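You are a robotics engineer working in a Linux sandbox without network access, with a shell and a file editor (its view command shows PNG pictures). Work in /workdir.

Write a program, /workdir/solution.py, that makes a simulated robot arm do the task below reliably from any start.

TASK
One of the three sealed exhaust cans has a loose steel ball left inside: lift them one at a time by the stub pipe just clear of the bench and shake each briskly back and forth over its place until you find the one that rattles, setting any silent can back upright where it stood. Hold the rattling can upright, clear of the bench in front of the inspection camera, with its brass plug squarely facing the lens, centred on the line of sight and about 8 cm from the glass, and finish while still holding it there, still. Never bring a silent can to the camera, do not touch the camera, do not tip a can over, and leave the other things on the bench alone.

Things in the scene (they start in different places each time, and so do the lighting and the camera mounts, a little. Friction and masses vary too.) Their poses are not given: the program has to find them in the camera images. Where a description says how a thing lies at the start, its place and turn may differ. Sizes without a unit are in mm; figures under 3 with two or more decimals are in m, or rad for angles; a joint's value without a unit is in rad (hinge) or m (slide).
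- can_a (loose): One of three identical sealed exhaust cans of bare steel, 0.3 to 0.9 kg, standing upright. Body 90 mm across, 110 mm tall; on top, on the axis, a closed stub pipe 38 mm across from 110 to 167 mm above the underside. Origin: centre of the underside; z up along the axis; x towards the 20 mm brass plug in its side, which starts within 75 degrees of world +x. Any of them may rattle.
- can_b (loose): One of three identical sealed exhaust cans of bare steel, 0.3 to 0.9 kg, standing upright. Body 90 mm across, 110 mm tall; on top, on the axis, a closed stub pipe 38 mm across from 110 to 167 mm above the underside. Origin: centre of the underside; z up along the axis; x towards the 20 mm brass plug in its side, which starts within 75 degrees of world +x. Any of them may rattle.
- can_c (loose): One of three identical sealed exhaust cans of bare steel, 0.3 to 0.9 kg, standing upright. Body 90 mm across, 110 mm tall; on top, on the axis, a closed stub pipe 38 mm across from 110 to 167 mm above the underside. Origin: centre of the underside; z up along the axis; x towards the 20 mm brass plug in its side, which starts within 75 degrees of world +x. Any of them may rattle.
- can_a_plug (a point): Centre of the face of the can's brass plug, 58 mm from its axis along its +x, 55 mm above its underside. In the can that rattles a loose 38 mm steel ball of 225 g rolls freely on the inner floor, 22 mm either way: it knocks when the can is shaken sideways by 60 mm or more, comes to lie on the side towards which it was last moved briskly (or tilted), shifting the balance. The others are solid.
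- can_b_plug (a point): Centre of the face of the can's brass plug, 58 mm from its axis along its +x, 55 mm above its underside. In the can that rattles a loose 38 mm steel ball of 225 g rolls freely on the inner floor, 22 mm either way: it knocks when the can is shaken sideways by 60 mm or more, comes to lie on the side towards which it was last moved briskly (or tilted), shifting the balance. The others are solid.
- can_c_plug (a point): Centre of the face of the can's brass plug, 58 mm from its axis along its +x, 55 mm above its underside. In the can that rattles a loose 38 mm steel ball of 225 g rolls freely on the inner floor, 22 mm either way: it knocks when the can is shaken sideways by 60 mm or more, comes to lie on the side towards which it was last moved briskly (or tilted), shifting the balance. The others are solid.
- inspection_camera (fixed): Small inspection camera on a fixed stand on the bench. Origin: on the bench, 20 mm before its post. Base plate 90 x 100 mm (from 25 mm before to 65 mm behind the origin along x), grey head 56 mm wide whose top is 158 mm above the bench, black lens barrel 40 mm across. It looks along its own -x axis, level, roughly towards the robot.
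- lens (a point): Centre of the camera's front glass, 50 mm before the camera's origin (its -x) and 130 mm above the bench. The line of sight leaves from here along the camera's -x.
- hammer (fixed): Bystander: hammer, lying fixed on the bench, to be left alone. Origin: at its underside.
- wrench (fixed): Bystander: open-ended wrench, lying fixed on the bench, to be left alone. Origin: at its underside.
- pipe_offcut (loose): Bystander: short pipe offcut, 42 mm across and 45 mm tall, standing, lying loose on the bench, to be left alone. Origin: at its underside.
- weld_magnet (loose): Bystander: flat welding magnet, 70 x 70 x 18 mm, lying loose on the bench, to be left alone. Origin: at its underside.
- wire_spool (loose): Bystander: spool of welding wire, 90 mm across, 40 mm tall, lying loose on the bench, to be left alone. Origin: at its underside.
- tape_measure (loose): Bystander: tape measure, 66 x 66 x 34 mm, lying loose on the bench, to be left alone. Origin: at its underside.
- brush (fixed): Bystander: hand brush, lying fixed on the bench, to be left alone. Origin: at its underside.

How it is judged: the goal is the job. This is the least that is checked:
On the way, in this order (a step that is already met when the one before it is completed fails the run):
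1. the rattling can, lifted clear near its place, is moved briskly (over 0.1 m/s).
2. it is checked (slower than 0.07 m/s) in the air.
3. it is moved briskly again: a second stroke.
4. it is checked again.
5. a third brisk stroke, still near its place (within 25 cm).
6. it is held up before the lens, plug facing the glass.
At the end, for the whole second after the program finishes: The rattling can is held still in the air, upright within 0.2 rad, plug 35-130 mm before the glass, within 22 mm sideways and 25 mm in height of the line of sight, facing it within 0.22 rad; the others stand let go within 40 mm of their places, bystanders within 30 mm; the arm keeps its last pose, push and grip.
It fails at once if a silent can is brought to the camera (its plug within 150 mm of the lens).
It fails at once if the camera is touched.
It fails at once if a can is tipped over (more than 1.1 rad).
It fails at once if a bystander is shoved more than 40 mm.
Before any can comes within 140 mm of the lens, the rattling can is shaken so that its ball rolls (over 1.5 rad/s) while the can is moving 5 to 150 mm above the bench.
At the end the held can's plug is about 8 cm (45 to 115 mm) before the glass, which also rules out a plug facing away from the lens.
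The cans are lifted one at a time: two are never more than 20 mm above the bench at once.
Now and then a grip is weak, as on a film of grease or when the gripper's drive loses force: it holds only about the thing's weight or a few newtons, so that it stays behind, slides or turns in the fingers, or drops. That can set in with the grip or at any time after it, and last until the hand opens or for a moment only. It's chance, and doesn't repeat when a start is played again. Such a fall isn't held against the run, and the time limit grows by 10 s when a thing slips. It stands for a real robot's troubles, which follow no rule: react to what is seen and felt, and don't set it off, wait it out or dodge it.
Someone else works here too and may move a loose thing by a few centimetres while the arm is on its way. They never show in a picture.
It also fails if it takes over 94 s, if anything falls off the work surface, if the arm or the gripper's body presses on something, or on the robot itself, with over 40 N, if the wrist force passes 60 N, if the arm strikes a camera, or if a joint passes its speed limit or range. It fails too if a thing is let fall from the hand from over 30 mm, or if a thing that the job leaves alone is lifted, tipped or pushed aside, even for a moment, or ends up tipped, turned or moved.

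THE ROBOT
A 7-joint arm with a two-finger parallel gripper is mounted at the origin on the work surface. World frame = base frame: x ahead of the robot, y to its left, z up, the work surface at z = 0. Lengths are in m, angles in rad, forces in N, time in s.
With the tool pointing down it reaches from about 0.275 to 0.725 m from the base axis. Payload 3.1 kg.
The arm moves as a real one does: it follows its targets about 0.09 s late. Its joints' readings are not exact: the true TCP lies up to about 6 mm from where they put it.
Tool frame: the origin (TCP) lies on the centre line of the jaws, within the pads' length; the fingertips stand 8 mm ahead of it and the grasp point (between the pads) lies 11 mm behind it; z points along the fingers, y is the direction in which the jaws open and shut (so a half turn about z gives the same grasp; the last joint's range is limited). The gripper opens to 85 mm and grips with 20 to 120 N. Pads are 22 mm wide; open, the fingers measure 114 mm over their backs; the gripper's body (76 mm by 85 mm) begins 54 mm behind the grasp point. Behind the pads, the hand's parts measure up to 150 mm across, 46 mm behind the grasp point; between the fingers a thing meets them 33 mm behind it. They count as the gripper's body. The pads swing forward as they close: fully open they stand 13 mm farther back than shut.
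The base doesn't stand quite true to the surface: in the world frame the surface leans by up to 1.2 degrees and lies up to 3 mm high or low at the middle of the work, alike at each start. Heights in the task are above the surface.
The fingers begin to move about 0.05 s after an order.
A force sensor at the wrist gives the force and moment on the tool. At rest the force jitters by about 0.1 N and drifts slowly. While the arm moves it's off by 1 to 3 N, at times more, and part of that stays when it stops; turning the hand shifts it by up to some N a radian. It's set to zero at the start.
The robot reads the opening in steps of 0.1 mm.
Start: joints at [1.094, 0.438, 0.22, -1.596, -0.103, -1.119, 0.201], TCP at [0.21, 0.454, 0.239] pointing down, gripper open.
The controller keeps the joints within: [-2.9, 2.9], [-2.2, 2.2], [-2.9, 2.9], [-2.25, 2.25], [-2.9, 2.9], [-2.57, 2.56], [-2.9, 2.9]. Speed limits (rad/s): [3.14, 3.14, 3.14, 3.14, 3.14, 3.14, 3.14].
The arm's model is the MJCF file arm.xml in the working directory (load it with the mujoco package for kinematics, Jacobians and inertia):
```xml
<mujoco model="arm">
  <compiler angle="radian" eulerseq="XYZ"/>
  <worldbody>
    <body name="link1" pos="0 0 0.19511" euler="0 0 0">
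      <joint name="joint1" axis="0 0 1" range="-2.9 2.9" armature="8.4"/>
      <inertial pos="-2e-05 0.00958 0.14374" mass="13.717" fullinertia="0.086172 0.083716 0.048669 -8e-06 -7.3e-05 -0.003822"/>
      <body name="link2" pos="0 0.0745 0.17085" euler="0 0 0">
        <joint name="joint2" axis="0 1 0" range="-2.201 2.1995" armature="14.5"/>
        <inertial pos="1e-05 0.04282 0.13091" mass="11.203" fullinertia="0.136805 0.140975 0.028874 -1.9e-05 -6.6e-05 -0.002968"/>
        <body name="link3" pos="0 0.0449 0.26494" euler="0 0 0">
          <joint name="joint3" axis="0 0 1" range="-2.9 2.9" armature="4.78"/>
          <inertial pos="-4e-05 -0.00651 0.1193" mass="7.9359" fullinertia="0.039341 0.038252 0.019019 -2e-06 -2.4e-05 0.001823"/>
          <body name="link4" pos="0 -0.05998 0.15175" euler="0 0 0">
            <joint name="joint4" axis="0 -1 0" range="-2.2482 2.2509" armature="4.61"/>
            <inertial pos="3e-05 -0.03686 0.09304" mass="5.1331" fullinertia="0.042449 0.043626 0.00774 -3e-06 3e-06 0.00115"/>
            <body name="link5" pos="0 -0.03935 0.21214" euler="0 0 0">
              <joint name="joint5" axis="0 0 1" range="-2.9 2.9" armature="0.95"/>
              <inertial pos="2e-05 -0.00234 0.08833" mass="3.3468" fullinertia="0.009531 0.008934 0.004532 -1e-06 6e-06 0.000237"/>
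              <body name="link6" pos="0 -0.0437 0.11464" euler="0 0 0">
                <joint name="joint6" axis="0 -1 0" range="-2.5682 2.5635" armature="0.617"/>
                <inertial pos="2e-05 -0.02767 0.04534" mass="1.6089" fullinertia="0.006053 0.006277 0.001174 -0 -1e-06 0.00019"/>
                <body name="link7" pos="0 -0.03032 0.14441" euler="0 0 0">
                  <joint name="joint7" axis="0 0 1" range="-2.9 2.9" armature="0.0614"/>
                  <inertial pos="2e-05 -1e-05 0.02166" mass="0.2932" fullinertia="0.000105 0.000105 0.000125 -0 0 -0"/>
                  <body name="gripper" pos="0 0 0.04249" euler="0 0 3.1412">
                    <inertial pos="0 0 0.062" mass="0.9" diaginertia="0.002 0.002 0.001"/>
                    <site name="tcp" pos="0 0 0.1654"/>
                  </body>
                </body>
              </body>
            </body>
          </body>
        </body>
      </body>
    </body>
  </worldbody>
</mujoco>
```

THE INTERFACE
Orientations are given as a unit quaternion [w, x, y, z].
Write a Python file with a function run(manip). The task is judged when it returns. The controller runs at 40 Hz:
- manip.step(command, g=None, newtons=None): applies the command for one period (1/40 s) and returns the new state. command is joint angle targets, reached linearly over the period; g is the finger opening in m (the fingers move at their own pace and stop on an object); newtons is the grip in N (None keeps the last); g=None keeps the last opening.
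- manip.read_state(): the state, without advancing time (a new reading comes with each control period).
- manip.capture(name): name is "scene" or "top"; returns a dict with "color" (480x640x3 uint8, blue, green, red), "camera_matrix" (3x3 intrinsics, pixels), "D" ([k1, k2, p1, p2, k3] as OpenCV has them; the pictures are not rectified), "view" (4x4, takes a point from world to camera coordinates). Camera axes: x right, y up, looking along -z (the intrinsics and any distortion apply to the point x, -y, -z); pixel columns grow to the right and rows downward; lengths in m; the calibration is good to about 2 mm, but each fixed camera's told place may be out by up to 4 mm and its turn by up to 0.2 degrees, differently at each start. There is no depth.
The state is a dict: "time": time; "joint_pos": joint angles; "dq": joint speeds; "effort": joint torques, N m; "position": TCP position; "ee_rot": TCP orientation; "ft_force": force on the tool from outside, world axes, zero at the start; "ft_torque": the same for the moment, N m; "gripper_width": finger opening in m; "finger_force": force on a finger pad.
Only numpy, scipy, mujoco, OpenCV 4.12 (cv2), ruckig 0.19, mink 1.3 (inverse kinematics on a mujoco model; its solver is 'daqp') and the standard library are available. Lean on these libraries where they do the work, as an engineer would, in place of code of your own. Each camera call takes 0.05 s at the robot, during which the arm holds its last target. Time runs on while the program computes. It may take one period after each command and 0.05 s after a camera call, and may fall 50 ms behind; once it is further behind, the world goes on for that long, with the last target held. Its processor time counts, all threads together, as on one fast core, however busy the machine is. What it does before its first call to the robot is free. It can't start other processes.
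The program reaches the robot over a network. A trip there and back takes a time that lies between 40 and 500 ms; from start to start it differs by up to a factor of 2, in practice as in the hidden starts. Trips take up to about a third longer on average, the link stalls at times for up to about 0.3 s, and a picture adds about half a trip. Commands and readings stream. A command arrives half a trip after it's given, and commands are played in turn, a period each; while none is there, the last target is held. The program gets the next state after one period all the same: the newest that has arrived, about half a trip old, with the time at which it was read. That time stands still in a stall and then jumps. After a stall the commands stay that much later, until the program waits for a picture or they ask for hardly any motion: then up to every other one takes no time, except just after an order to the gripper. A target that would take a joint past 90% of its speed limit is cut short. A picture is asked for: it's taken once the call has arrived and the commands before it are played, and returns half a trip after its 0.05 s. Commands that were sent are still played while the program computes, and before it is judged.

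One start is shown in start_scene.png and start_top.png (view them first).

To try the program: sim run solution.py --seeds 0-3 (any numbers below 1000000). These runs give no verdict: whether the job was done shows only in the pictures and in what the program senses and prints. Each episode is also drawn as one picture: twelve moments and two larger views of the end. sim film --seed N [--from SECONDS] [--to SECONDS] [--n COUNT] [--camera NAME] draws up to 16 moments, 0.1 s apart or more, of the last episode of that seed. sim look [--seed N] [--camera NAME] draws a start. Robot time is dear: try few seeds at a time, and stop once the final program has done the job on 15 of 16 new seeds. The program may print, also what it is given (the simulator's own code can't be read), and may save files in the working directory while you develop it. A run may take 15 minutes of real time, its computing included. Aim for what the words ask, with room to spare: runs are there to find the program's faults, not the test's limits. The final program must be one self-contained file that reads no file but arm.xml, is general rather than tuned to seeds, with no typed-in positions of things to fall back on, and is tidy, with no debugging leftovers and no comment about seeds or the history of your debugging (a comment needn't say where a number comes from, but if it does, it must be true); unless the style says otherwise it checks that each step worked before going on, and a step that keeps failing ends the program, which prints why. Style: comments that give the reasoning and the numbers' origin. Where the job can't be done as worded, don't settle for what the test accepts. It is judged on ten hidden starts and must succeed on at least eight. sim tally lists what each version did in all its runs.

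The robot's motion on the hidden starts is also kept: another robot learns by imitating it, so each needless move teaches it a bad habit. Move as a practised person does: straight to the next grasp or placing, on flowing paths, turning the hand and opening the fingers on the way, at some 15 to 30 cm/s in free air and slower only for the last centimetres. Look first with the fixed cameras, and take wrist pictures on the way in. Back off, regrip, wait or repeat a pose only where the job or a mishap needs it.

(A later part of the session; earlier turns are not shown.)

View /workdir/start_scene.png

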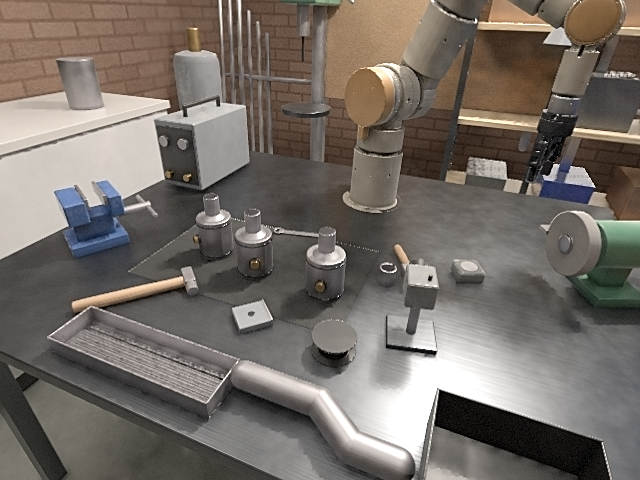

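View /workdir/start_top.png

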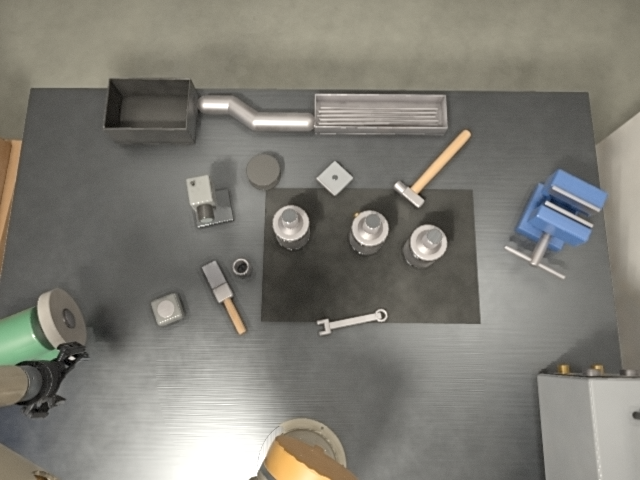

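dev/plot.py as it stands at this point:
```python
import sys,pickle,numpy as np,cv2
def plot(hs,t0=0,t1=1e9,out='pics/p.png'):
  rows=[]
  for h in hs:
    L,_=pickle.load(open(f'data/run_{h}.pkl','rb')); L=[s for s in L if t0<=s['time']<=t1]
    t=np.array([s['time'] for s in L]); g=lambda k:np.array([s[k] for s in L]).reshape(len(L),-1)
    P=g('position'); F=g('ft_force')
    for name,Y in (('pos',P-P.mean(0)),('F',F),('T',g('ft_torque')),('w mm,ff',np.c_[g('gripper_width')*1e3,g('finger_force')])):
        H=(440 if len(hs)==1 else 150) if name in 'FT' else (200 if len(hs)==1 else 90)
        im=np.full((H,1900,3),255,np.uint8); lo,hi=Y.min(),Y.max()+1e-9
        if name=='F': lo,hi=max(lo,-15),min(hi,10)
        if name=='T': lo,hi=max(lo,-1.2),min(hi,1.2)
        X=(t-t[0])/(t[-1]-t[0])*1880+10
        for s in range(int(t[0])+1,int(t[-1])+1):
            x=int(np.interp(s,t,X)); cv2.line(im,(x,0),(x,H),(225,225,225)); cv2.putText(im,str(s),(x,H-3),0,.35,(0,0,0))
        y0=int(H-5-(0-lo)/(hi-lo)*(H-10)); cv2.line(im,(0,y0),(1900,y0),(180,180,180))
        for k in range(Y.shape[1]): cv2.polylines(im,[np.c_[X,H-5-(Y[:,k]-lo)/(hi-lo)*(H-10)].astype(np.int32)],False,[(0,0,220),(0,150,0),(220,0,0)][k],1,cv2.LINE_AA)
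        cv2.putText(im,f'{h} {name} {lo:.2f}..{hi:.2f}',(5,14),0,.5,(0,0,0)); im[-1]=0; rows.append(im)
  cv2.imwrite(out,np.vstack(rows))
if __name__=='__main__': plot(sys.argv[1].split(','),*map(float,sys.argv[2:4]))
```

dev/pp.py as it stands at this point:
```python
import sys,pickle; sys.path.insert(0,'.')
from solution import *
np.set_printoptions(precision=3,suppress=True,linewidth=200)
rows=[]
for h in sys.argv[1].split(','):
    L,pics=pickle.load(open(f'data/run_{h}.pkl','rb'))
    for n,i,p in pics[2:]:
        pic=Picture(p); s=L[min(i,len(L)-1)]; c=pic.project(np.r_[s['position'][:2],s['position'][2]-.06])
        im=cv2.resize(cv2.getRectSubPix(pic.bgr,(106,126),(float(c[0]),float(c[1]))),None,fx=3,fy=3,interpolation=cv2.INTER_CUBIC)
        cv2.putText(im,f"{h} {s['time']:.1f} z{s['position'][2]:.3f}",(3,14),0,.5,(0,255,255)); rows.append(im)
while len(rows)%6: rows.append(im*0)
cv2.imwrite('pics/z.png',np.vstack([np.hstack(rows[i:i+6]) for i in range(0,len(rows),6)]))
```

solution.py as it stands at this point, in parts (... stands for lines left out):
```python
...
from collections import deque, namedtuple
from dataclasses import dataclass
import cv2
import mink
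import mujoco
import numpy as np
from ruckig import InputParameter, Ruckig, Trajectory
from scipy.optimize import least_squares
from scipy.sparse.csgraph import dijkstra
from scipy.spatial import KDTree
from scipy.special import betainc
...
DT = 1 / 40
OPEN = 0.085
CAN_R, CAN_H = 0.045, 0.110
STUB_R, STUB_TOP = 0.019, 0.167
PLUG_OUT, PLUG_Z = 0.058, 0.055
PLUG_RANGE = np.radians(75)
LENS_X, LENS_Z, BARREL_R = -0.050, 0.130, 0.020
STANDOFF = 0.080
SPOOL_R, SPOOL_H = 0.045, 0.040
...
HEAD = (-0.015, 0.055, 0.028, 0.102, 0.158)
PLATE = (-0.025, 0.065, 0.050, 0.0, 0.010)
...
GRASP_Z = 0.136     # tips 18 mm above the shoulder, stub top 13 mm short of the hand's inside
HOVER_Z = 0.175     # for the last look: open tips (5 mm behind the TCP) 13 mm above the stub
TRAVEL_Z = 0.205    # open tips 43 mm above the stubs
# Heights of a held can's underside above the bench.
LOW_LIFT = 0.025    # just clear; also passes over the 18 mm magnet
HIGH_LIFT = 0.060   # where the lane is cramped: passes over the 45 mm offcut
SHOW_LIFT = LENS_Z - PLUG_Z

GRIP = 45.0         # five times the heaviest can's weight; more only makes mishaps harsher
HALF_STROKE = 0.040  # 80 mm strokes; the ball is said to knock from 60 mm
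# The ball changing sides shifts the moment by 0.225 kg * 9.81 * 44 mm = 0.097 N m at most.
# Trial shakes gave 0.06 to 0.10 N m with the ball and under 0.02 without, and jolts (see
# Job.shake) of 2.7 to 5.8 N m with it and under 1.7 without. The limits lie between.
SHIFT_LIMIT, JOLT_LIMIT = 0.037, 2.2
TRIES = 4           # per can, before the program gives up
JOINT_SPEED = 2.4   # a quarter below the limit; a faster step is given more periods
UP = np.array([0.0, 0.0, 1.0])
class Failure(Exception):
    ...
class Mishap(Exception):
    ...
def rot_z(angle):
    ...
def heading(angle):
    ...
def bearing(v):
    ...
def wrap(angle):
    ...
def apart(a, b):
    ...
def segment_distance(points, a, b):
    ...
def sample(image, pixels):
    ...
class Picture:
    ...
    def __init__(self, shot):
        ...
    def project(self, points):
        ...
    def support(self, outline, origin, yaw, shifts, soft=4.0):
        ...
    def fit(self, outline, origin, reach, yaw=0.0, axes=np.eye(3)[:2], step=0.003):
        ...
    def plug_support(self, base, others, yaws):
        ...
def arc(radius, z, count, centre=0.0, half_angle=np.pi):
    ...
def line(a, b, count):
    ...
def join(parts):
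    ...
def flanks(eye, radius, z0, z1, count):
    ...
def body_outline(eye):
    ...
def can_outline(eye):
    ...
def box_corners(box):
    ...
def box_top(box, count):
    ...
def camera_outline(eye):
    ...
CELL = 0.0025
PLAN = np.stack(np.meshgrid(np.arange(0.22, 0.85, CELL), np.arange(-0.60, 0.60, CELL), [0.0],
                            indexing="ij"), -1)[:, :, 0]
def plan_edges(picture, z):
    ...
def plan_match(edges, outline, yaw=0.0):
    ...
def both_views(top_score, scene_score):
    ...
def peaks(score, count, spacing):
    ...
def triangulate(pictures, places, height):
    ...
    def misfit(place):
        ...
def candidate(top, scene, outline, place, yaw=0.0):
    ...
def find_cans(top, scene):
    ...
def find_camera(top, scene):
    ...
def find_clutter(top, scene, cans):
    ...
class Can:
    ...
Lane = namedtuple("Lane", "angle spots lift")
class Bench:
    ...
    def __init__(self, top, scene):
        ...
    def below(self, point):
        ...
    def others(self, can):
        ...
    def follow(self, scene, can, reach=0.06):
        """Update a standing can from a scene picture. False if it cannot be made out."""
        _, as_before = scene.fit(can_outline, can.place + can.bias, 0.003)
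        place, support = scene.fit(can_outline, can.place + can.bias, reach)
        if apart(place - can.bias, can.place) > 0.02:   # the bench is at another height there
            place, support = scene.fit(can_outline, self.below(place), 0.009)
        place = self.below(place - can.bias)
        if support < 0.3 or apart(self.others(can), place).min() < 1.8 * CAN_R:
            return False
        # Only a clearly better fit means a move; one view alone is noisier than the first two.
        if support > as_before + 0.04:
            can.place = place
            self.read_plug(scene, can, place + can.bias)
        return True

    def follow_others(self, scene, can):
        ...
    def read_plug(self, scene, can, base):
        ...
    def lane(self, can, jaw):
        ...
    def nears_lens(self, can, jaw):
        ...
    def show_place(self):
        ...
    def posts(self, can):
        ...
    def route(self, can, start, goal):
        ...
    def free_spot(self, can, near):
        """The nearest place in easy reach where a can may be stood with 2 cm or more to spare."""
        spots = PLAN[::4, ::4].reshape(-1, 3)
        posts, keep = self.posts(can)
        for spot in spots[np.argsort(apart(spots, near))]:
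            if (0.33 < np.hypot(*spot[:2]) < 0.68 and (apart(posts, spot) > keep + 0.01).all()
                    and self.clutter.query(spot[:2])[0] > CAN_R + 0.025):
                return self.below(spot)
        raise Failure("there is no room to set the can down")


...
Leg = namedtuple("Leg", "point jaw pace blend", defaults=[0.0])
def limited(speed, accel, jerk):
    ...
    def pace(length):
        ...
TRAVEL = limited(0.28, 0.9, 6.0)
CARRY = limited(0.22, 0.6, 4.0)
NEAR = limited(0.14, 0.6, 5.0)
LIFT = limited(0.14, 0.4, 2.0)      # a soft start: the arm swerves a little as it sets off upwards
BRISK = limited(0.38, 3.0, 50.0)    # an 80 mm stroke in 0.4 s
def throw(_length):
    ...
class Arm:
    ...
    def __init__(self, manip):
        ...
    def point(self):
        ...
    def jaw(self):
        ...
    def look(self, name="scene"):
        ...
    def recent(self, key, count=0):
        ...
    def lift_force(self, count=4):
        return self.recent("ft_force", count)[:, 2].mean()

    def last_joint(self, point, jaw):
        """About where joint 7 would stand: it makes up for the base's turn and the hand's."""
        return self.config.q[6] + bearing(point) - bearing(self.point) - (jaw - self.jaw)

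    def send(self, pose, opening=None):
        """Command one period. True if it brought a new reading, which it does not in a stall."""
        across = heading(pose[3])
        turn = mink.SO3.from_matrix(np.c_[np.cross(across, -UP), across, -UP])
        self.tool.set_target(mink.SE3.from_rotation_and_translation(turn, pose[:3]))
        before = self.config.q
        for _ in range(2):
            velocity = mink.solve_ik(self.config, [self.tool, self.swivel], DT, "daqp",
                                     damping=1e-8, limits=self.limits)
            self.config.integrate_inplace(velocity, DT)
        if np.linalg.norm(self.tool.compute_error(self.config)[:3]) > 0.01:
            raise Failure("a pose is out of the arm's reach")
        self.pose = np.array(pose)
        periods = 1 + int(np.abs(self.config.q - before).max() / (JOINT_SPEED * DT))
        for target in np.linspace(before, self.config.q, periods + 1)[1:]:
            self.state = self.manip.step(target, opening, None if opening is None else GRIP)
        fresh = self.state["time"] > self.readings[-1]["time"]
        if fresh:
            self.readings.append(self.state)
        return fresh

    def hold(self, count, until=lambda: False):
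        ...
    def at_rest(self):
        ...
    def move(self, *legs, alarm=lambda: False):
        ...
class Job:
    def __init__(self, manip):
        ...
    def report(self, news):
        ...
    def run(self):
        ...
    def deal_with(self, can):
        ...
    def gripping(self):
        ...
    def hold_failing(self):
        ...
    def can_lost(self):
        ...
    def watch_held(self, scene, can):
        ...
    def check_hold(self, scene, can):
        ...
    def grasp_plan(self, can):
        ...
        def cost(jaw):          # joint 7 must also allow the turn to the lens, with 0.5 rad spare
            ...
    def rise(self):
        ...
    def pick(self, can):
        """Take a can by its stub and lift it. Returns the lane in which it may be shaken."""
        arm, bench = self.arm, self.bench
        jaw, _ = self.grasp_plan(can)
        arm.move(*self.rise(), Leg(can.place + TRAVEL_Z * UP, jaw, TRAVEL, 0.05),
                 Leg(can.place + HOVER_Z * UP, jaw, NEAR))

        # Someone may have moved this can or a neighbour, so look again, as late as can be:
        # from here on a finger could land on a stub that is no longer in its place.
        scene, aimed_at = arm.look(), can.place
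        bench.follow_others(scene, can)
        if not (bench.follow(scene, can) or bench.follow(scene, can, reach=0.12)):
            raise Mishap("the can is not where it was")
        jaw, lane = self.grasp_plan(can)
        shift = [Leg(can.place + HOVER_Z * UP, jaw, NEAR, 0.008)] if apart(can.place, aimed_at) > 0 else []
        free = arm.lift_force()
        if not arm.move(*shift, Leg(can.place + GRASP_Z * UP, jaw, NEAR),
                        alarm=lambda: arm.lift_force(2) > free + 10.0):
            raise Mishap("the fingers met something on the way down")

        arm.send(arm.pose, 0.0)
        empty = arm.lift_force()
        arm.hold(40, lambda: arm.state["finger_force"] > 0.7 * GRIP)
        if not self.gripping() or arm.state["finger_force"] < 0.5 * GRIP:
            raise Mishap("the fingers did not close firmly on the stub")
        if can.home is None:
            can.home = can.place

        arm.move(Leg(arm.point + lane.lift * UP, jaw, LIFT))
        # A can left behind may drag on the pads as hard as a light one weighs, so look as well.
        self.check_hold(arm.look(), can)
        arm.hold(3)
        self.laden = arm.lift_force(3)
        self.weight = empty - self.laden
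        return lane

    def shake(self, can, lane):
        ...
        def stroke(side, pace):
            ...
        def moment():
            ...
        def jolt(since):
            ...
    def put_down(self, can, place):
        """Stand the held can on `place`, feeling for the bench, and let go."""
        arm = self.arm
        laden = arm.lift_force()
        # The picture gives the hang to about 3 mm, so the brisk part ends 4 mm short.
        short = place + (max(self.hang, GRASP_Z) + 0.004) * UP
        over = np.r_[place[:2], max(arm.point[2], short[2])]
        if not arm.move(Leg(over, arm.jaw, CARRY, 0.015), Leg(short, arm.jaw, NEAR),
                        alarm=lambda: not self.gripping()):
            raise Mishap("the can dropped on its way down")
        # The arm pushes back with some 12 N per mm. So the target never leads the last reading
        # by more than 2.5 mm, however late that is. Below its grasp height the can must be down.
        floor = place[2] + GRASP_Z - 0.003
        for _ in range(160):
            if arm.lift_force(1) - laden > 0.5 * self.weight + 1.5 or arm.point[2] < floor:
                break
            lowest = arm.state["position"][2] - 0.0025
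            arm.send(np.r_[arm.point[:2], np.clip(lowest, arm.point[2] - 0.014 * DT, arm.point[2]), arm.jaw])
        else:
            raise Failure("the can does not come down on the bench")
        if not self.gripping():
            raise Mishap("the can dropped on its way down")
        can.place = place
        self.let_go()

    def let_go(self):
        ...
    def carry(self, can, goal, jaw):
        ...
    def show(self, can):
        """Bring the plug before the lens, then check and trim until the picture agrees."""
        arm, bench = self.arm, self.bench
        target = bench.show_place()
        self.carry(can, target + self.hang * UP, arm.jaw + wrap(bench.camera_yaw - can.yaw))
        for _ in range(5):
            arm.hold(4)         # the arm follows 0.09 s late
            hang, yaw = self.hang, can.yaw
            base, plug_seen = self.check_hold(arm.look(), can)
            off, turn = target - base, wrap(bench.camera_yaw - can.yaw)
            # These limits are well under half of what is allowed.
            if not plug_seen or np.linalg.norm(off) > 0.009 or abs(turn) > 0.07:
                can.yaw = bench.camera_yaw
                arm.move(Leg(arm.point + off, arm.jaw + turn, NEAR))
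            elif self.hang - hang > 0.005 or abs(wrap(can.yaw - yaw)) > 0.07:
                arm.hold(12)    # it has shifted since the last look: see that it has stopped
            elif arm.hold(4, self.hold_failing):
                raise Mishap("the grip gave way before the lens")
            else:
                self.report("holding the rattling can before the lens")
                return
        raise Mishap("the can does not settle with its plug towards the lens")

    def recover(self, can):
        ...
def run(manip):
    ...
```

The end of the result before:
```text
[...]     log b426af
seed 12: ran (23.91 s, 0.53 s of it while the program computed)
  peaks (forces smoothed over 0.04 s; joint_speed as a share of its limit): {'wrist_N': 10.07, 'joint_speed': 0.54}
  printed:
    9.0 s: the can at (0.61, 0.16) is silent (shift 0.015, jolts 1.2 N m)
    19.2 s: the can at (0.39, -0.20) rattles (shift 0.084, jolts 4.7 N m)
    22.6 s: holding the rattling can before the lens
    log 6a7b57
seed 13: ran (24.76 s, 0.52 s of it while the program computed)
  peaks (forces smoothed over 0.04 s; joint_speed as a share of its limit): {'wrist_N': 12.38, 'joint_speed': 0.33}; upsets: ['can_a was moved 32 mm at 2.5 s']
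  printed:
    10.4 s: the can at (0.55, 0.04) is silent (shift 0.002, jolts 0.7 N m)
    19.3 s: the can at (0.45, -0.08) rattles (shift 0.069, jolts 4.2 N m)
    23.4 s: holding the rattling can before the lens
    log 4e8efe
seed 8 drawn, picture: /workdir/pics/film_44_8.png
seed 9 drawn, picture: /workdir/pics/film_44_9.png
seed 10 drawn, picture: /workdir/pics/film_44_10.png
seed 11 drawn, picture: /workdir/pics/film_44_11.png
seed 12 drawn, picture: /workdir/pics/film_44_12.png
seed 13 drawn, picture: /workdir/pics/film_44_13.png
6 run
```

```bash
cd /workdir; python - <<'E'
s=open('/workdir/solution.py').read()
def rep(a,b):
    global s
    assert s.count(a)==1,a
    s=s.replace(a,b)
rep("        if support < 0.3 or apart","        # In trial pictures a can scored 0.4 or more, an empty place under 0.2.\n        if support < 0.25 or apart")
rep('''"""The nearest place in easy reach where a can may be stood with 2 cm or more to spare."""''','''"""The nearest place, in easy reach and by a clear way, where a can may be stood."""''')
rep('''        for spot in spots[np''','''        on_the_way = np.minimum(keep, apart(posts, near) - 0.005)
        for spot in spots[np''')
rep('''(apart(posts, spot) > keep + 0.01).all()
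''','''(apart(posts, spot) > keep + 0.01).all()
                    and (segment_distance(posts, near, spot) > on_the_way).all()
''')
rep('''        short = place + (max(self.hang, GRASP_Z) + 0.004) * UP
        over = np.r_[place[:2], max(arm.point[2], short[2])]
''','''        slid = max(self.hang - GRASP_Z, 0.0)
        short = place + (GRASP_Z + slid + 0.004) * UP
        over = np.r_[place[:2], arm.point[2] + slid]
''')
rep('''            off, turn = target''','''            if apart(base, arm.point) > 0.012:          # 9 cm below the pads, that is 0.13 rad
                raise Mishap("the can hangs askew")
            off, turn = target''')
open('/workdir/solution.py','w').write(s)
E
cat > dev/inj.py <<'E'

class _Inj:
    def __init__(s,m): s.m=m; s.at=None; s.left=0; s.g=OPEN
    def read_state(s): return s.m.read_state()
    def capture(s,n): return s.m.capture(n)
    def step(s,c,g=None,newtons=None):
        if g==OPEN: s.left=0; s.fake=0
        if s.at is not None:
            s.at-=1
            if s.at<0: s.at=None; s.left=s.dur; g=0.0395; newtons=45.; s.fake=s.dur+6; print('inject',s.m.read_state()['time'])
        elif s.left>0:
            s.left-=1
            if s.left==0: g=0.0; newtons=45.
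        st=s.m.step(c,g,newtons)
        if getattr(s,'fake',0)>0:
            s.fake-=1; st=dict(st,gripper_width=.037,finger_force=45.)
        return st
_run2=run
def run(manip):
    j=_Inj(manip); plan=dict(PLAN_INJ)
    def hook(name):
        f=getattr(Job,name)
        def w(self,*a):
            if plan.get(name): j.at,j.dur=plan[name].pop(0)
            return f(self,*a)
        setattr(Job,name,w)
    for n in plan: hook(n)
    _run2(j)
E
t(){ (cat solution.py dev/rec.py; echo "PLAN_INJ=$2"; cat dev/inj.py) > dev/fault.py; sim run dev/fault.py --seeds $1; }
t 11 "{'pick':[(163,400)],'shake':[(18,12)],'carry':[(45,12)]}"
t 9 "{'put_down':[(6,12)],'carry':[(40,3)]}"
t 12 "{'shake':[(55,3)],'carry':[(30,4),(60,12)]}"
```

```text
seed 11: ran (22.63 s, 0.68 s of it while the program computed)
  peaks (forces smoothed over 0.04 s; joint_speed as a share of its limit): {'wrist_N': 10.32, 'joint_speed': 0.41}
  printed:
    inject 4.9667
    5.4 s: the can has slid in the fingers
    inject 9.8667
    10.2 s: the can slipped while being shaken
    17.4 s: the can at (0.51, -0.01) rattles (shift 0.050, jolts 3.8 N m)
    inject 18.525
    19.1 s: the can slipped while being carried
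    Stopped: the can cannot be found standing upright
    log b426af
seed 11 drawn, picture: /workdir/pics/film_45_11.png
1 run
seed 9: stopped at 9.47 s: the force at the wrist passed 60 N (9.47 s, 0.38 s of it while the program computed)
  peaks (forces smoothed over 0.04 s; joint_speed as a share of its limit): {'wrist_N': 63.55, 'joint_speed': 0.4}; upsets: ['can_a was moved 22 mm at 2.9 s']
  printed:
    8.7 s: the can at (0.46, 0.04) is silent (shift -0.001, jolts 1.1 N m)
    inject 8.8833
    log 674506
seed 9 drawn, picture: /workdir/pics/film_46_9.png
1 run
seed 12: ran (39.3 s, 0.68 s of it while the program computed)
  peaks (forces smoothed over 0.04 s; joint_speed as a share of its limit): {'wrist_N': 9.95, 'joint_speed': 0.72}
  printed:
    inject 7.1833
    7.4 s: the can slipped while being shaken
    14.2 s: the can at (0.61, 0.16) is silent (shift -0.021, jolts 0.6 N m)
    23.9 s: the can at (0.39, -0.20) rattles (shift 0.095, jolts 4.4 N m)
    inject 24.6167
    25.0 s: the can slipped while being carried
    inject 30.5917
    31.2 s: the can slipped while being carried
    37.9 s: holding the rattling can before the lens
    log 6a7b57
seed 12 drawn, picture: /workdir/pics/film_47_12.png
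1 run
```

```bash
cd /workdir; sim film --seed 11 --from 18.3 --to 22 --n 12; python dev/plot.py 674506 8 10;  python dev/pp.py b426af
```

View /workdir/pics/film_45_11.png

View /workdir/pics/p.png

```text
picture: /workdir/pics/part_0_11.png
```

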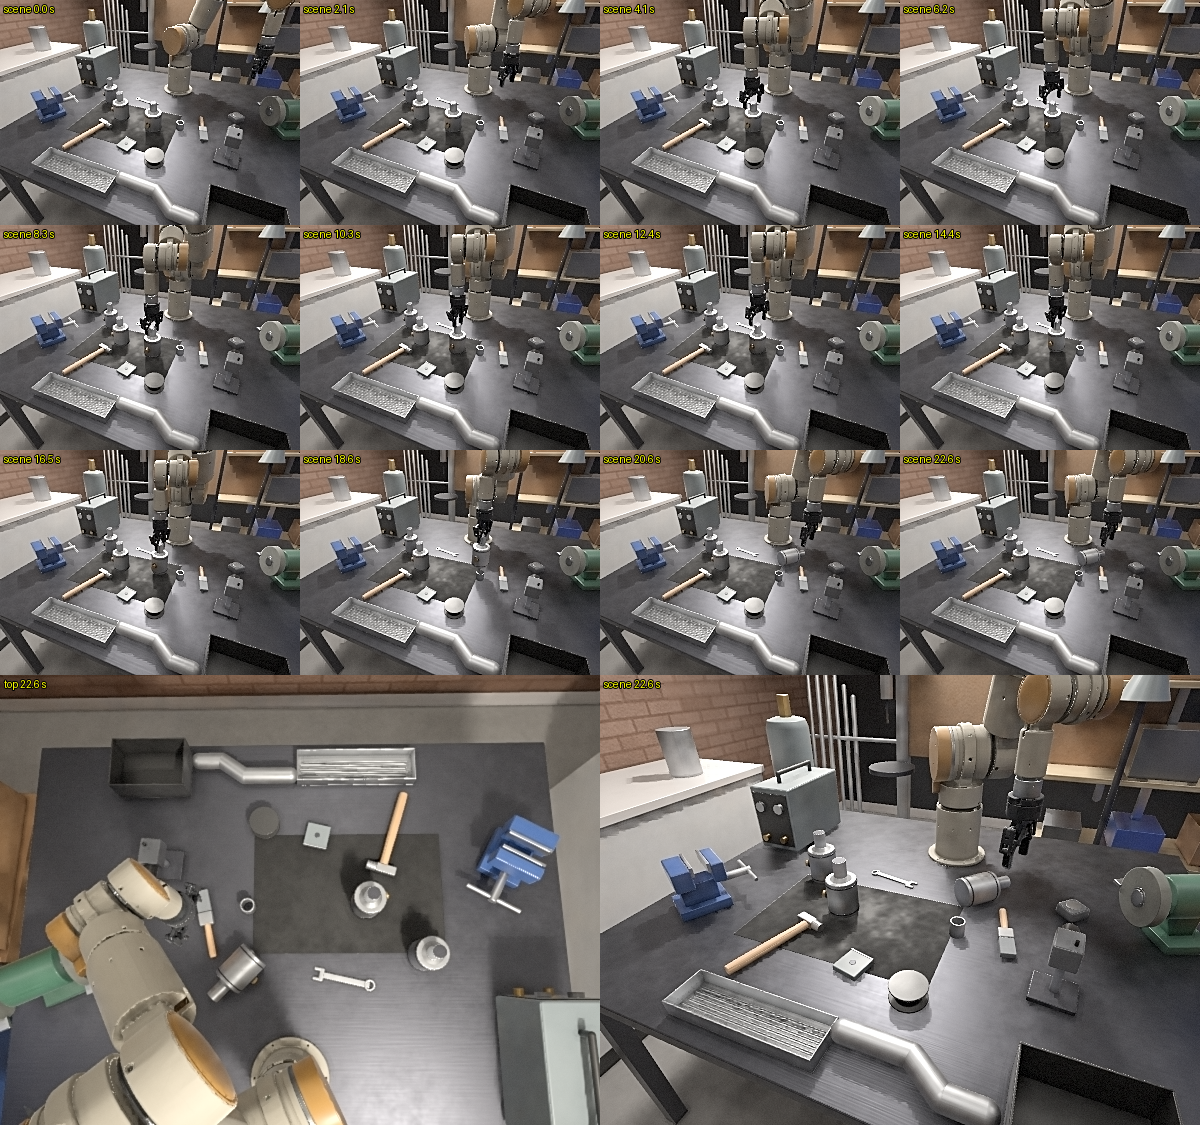

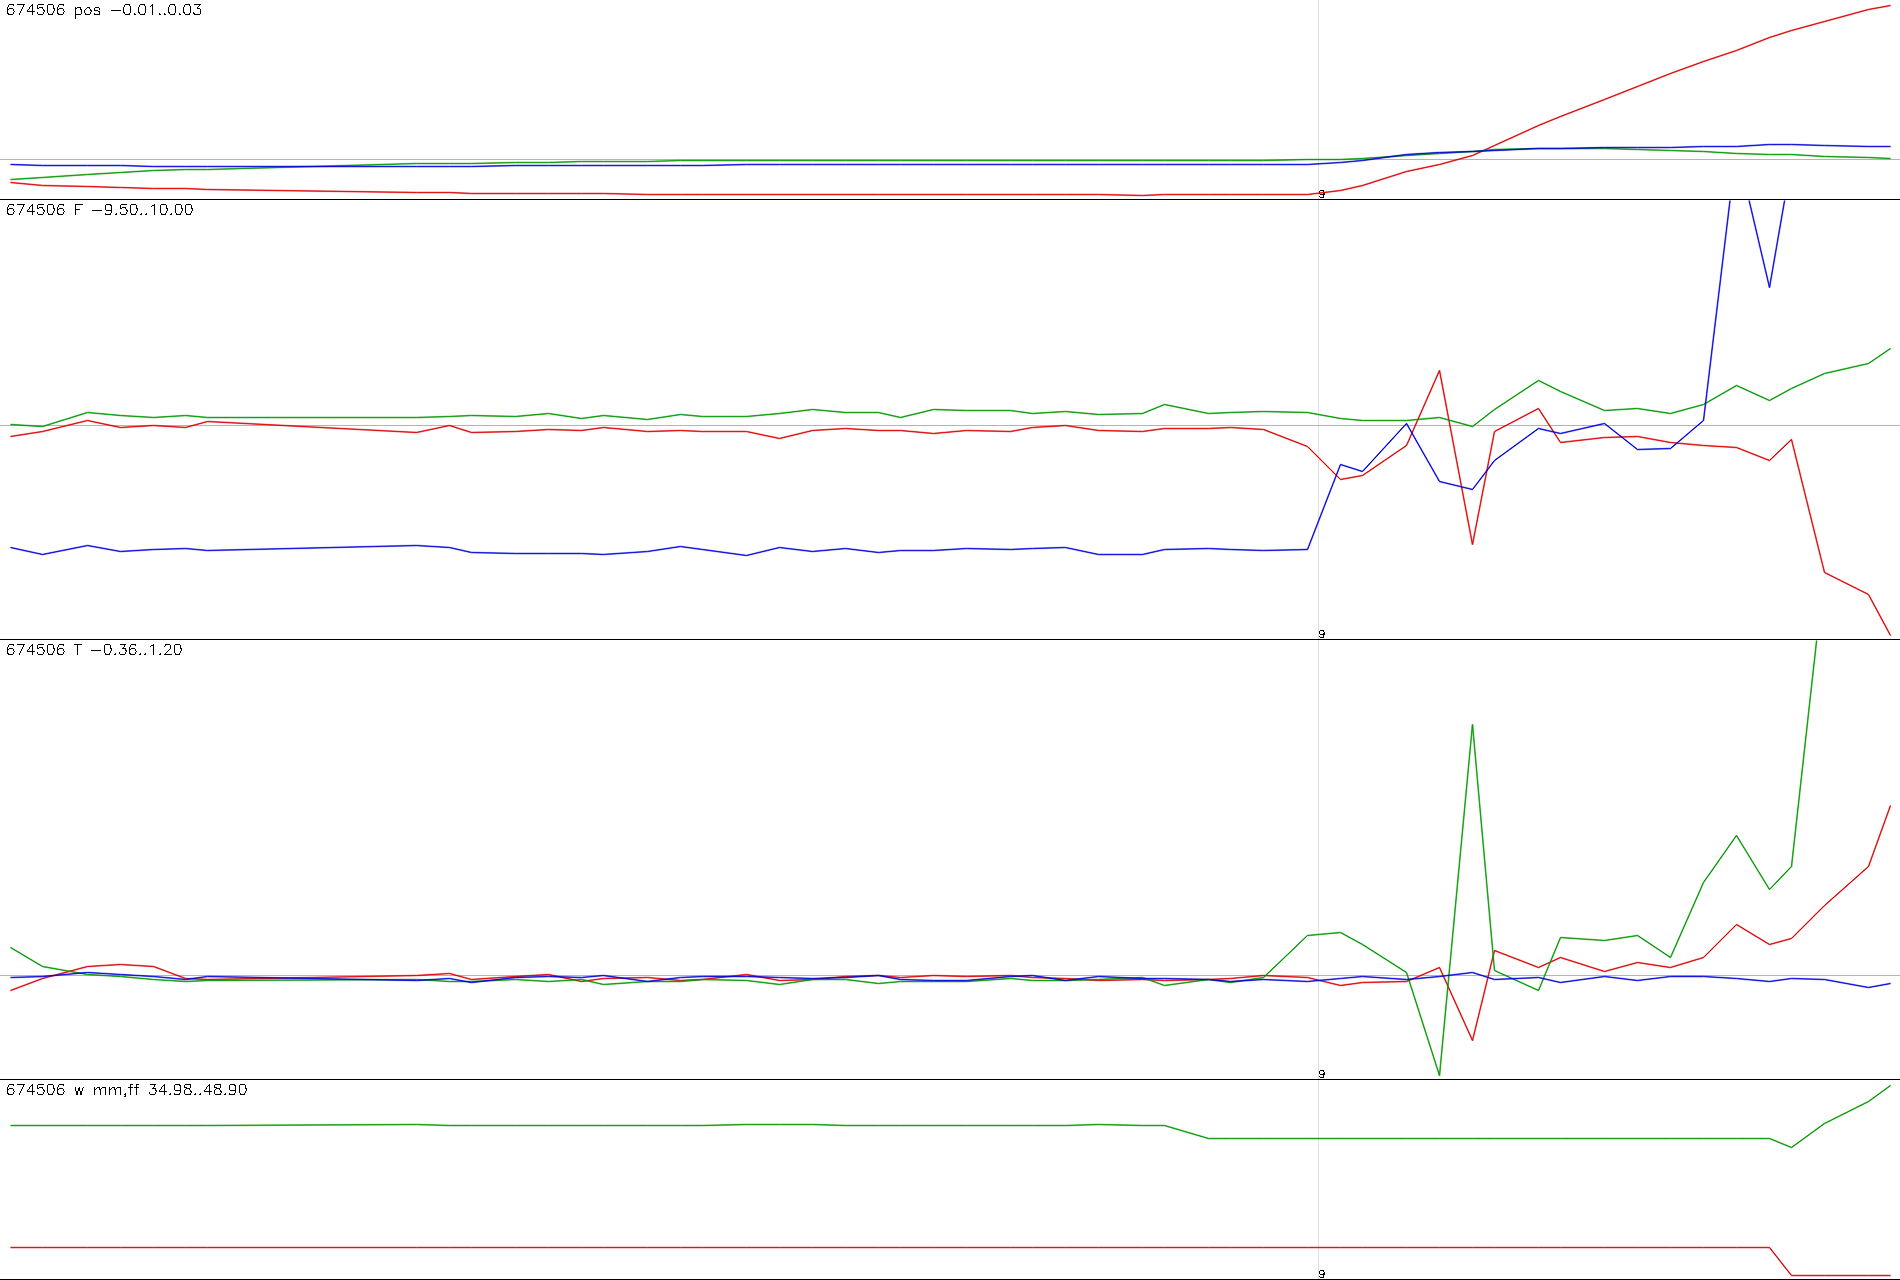

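```bash
cd /workdir; python - <<'E'
s=open('/workdir/solution.py').read()
def rep(a,b):
    global s
    assert s.count(a)==1,a
    s=s.replace(a,b)
rep('''        laden = arm.lift_force()
        # The picture''','''        self.laden = arm.lift_force()
        arm.send(arm.pose, 0.0, LIGHT_GRIP)
        # The picture''')
rep('''                        alarm=lambda: not self.gripping()):
            raise Mishap("the can dropped on its way down")''','''                        alarm=lambda: self.can_lost() or arm.lift_force(2) - self.laden > self.weight + 3.0):
            raise Mishap("the can slipped on its way down")''')
rep("arm.lift_force(1) - laden","arm.lift_force(1) - self.laden")
rep("def send(self, pose, opening=None):","def send(self, pose, opening=None, newtons=None):")
rep("None if opening is None else GRIP)","newtons)")
rep("arm.send(arm.pose, 0.0)\n","arm.send(arm.pose, 0.0, GRIP)\n")
rep("HALF_STROKE = 0.040","LIGHT_GRIP = 25.0   # for setting down: a can that meets the bench early then slides in the pads\nHALF_STROKE = 0.040")
open('/workdir/solution.py','w').write(s)
E
sed -i 's/g=0.0; newtons=45./g=0.0; newtons=25./' dev/inj.py
t(){ (cat solution.py dev/rec.py; echo "PLAN_INJ=$2"; cat dev/inj.py) > dev/fault.py; sim run dev/fault.py --seeds $1; }
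t 9 "{'put_down':[(6,12)]}"; t 6 "{'put_down':[(20,2),(24,8)]}";  python dev/plot.py 674506,1a50f1 7 24
```

View /workdir/pics/p.png

```text
seed 9: ran (22.73 s, 0.47 s of it while the program computed)
  peaks (forces smoothed over 0.04 s; joint_speed as a share of its limit): {'wrist_N': 10.06, 'joint_speed': 0.45}; upsets: ['can_a was moved 22 mm at 3.0 s']
  printed:
    8.8 s: the can at (0.46, 0.04) is silent (shift -0.001, jolts 1.3 N m)
    inject 8.9833
    9.3 s: the can slipped on its way down
    17.3 s: the can at (0.53, -0.18) rattles (shift 0.093, jolts 2.8 N m)
    21.4 s: holding the rattling can before the lens
    log 674506
seed 9 drawn, picture: /workdir/pics/film_48_9.png
1 run
seed 6: ran (33.69 s, 0.55 s of it while the program computed)
  peaks (forces smoothed over 0.04 s; joint_speed as a share of its limit): {'wrist_N': 46.8, 'joint_speed': 0.47}
  printed:
    8.9 s: the can at (0.55, 0.05) is silent (shift 0.001, jolts 0.9 N m)
    inject 9.4
    9.8 s: the can slipped on its way down
    18.3 s: the can at (0.48, -0.23) is silent (shift -0.014, jolts 0.9 N m)
    inject 18.925
    19.2 s: the can slipped on its way down
    27.5 s: the can at (0.39, -0.43) rattles (shift 0.100, jolts 4.5 N m)
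    32.3 s: holding the rattling can before the lens
    log 1a50f1
seed 6 drawn, picture: /workdir/pics/film_49_6.png
1 run
```

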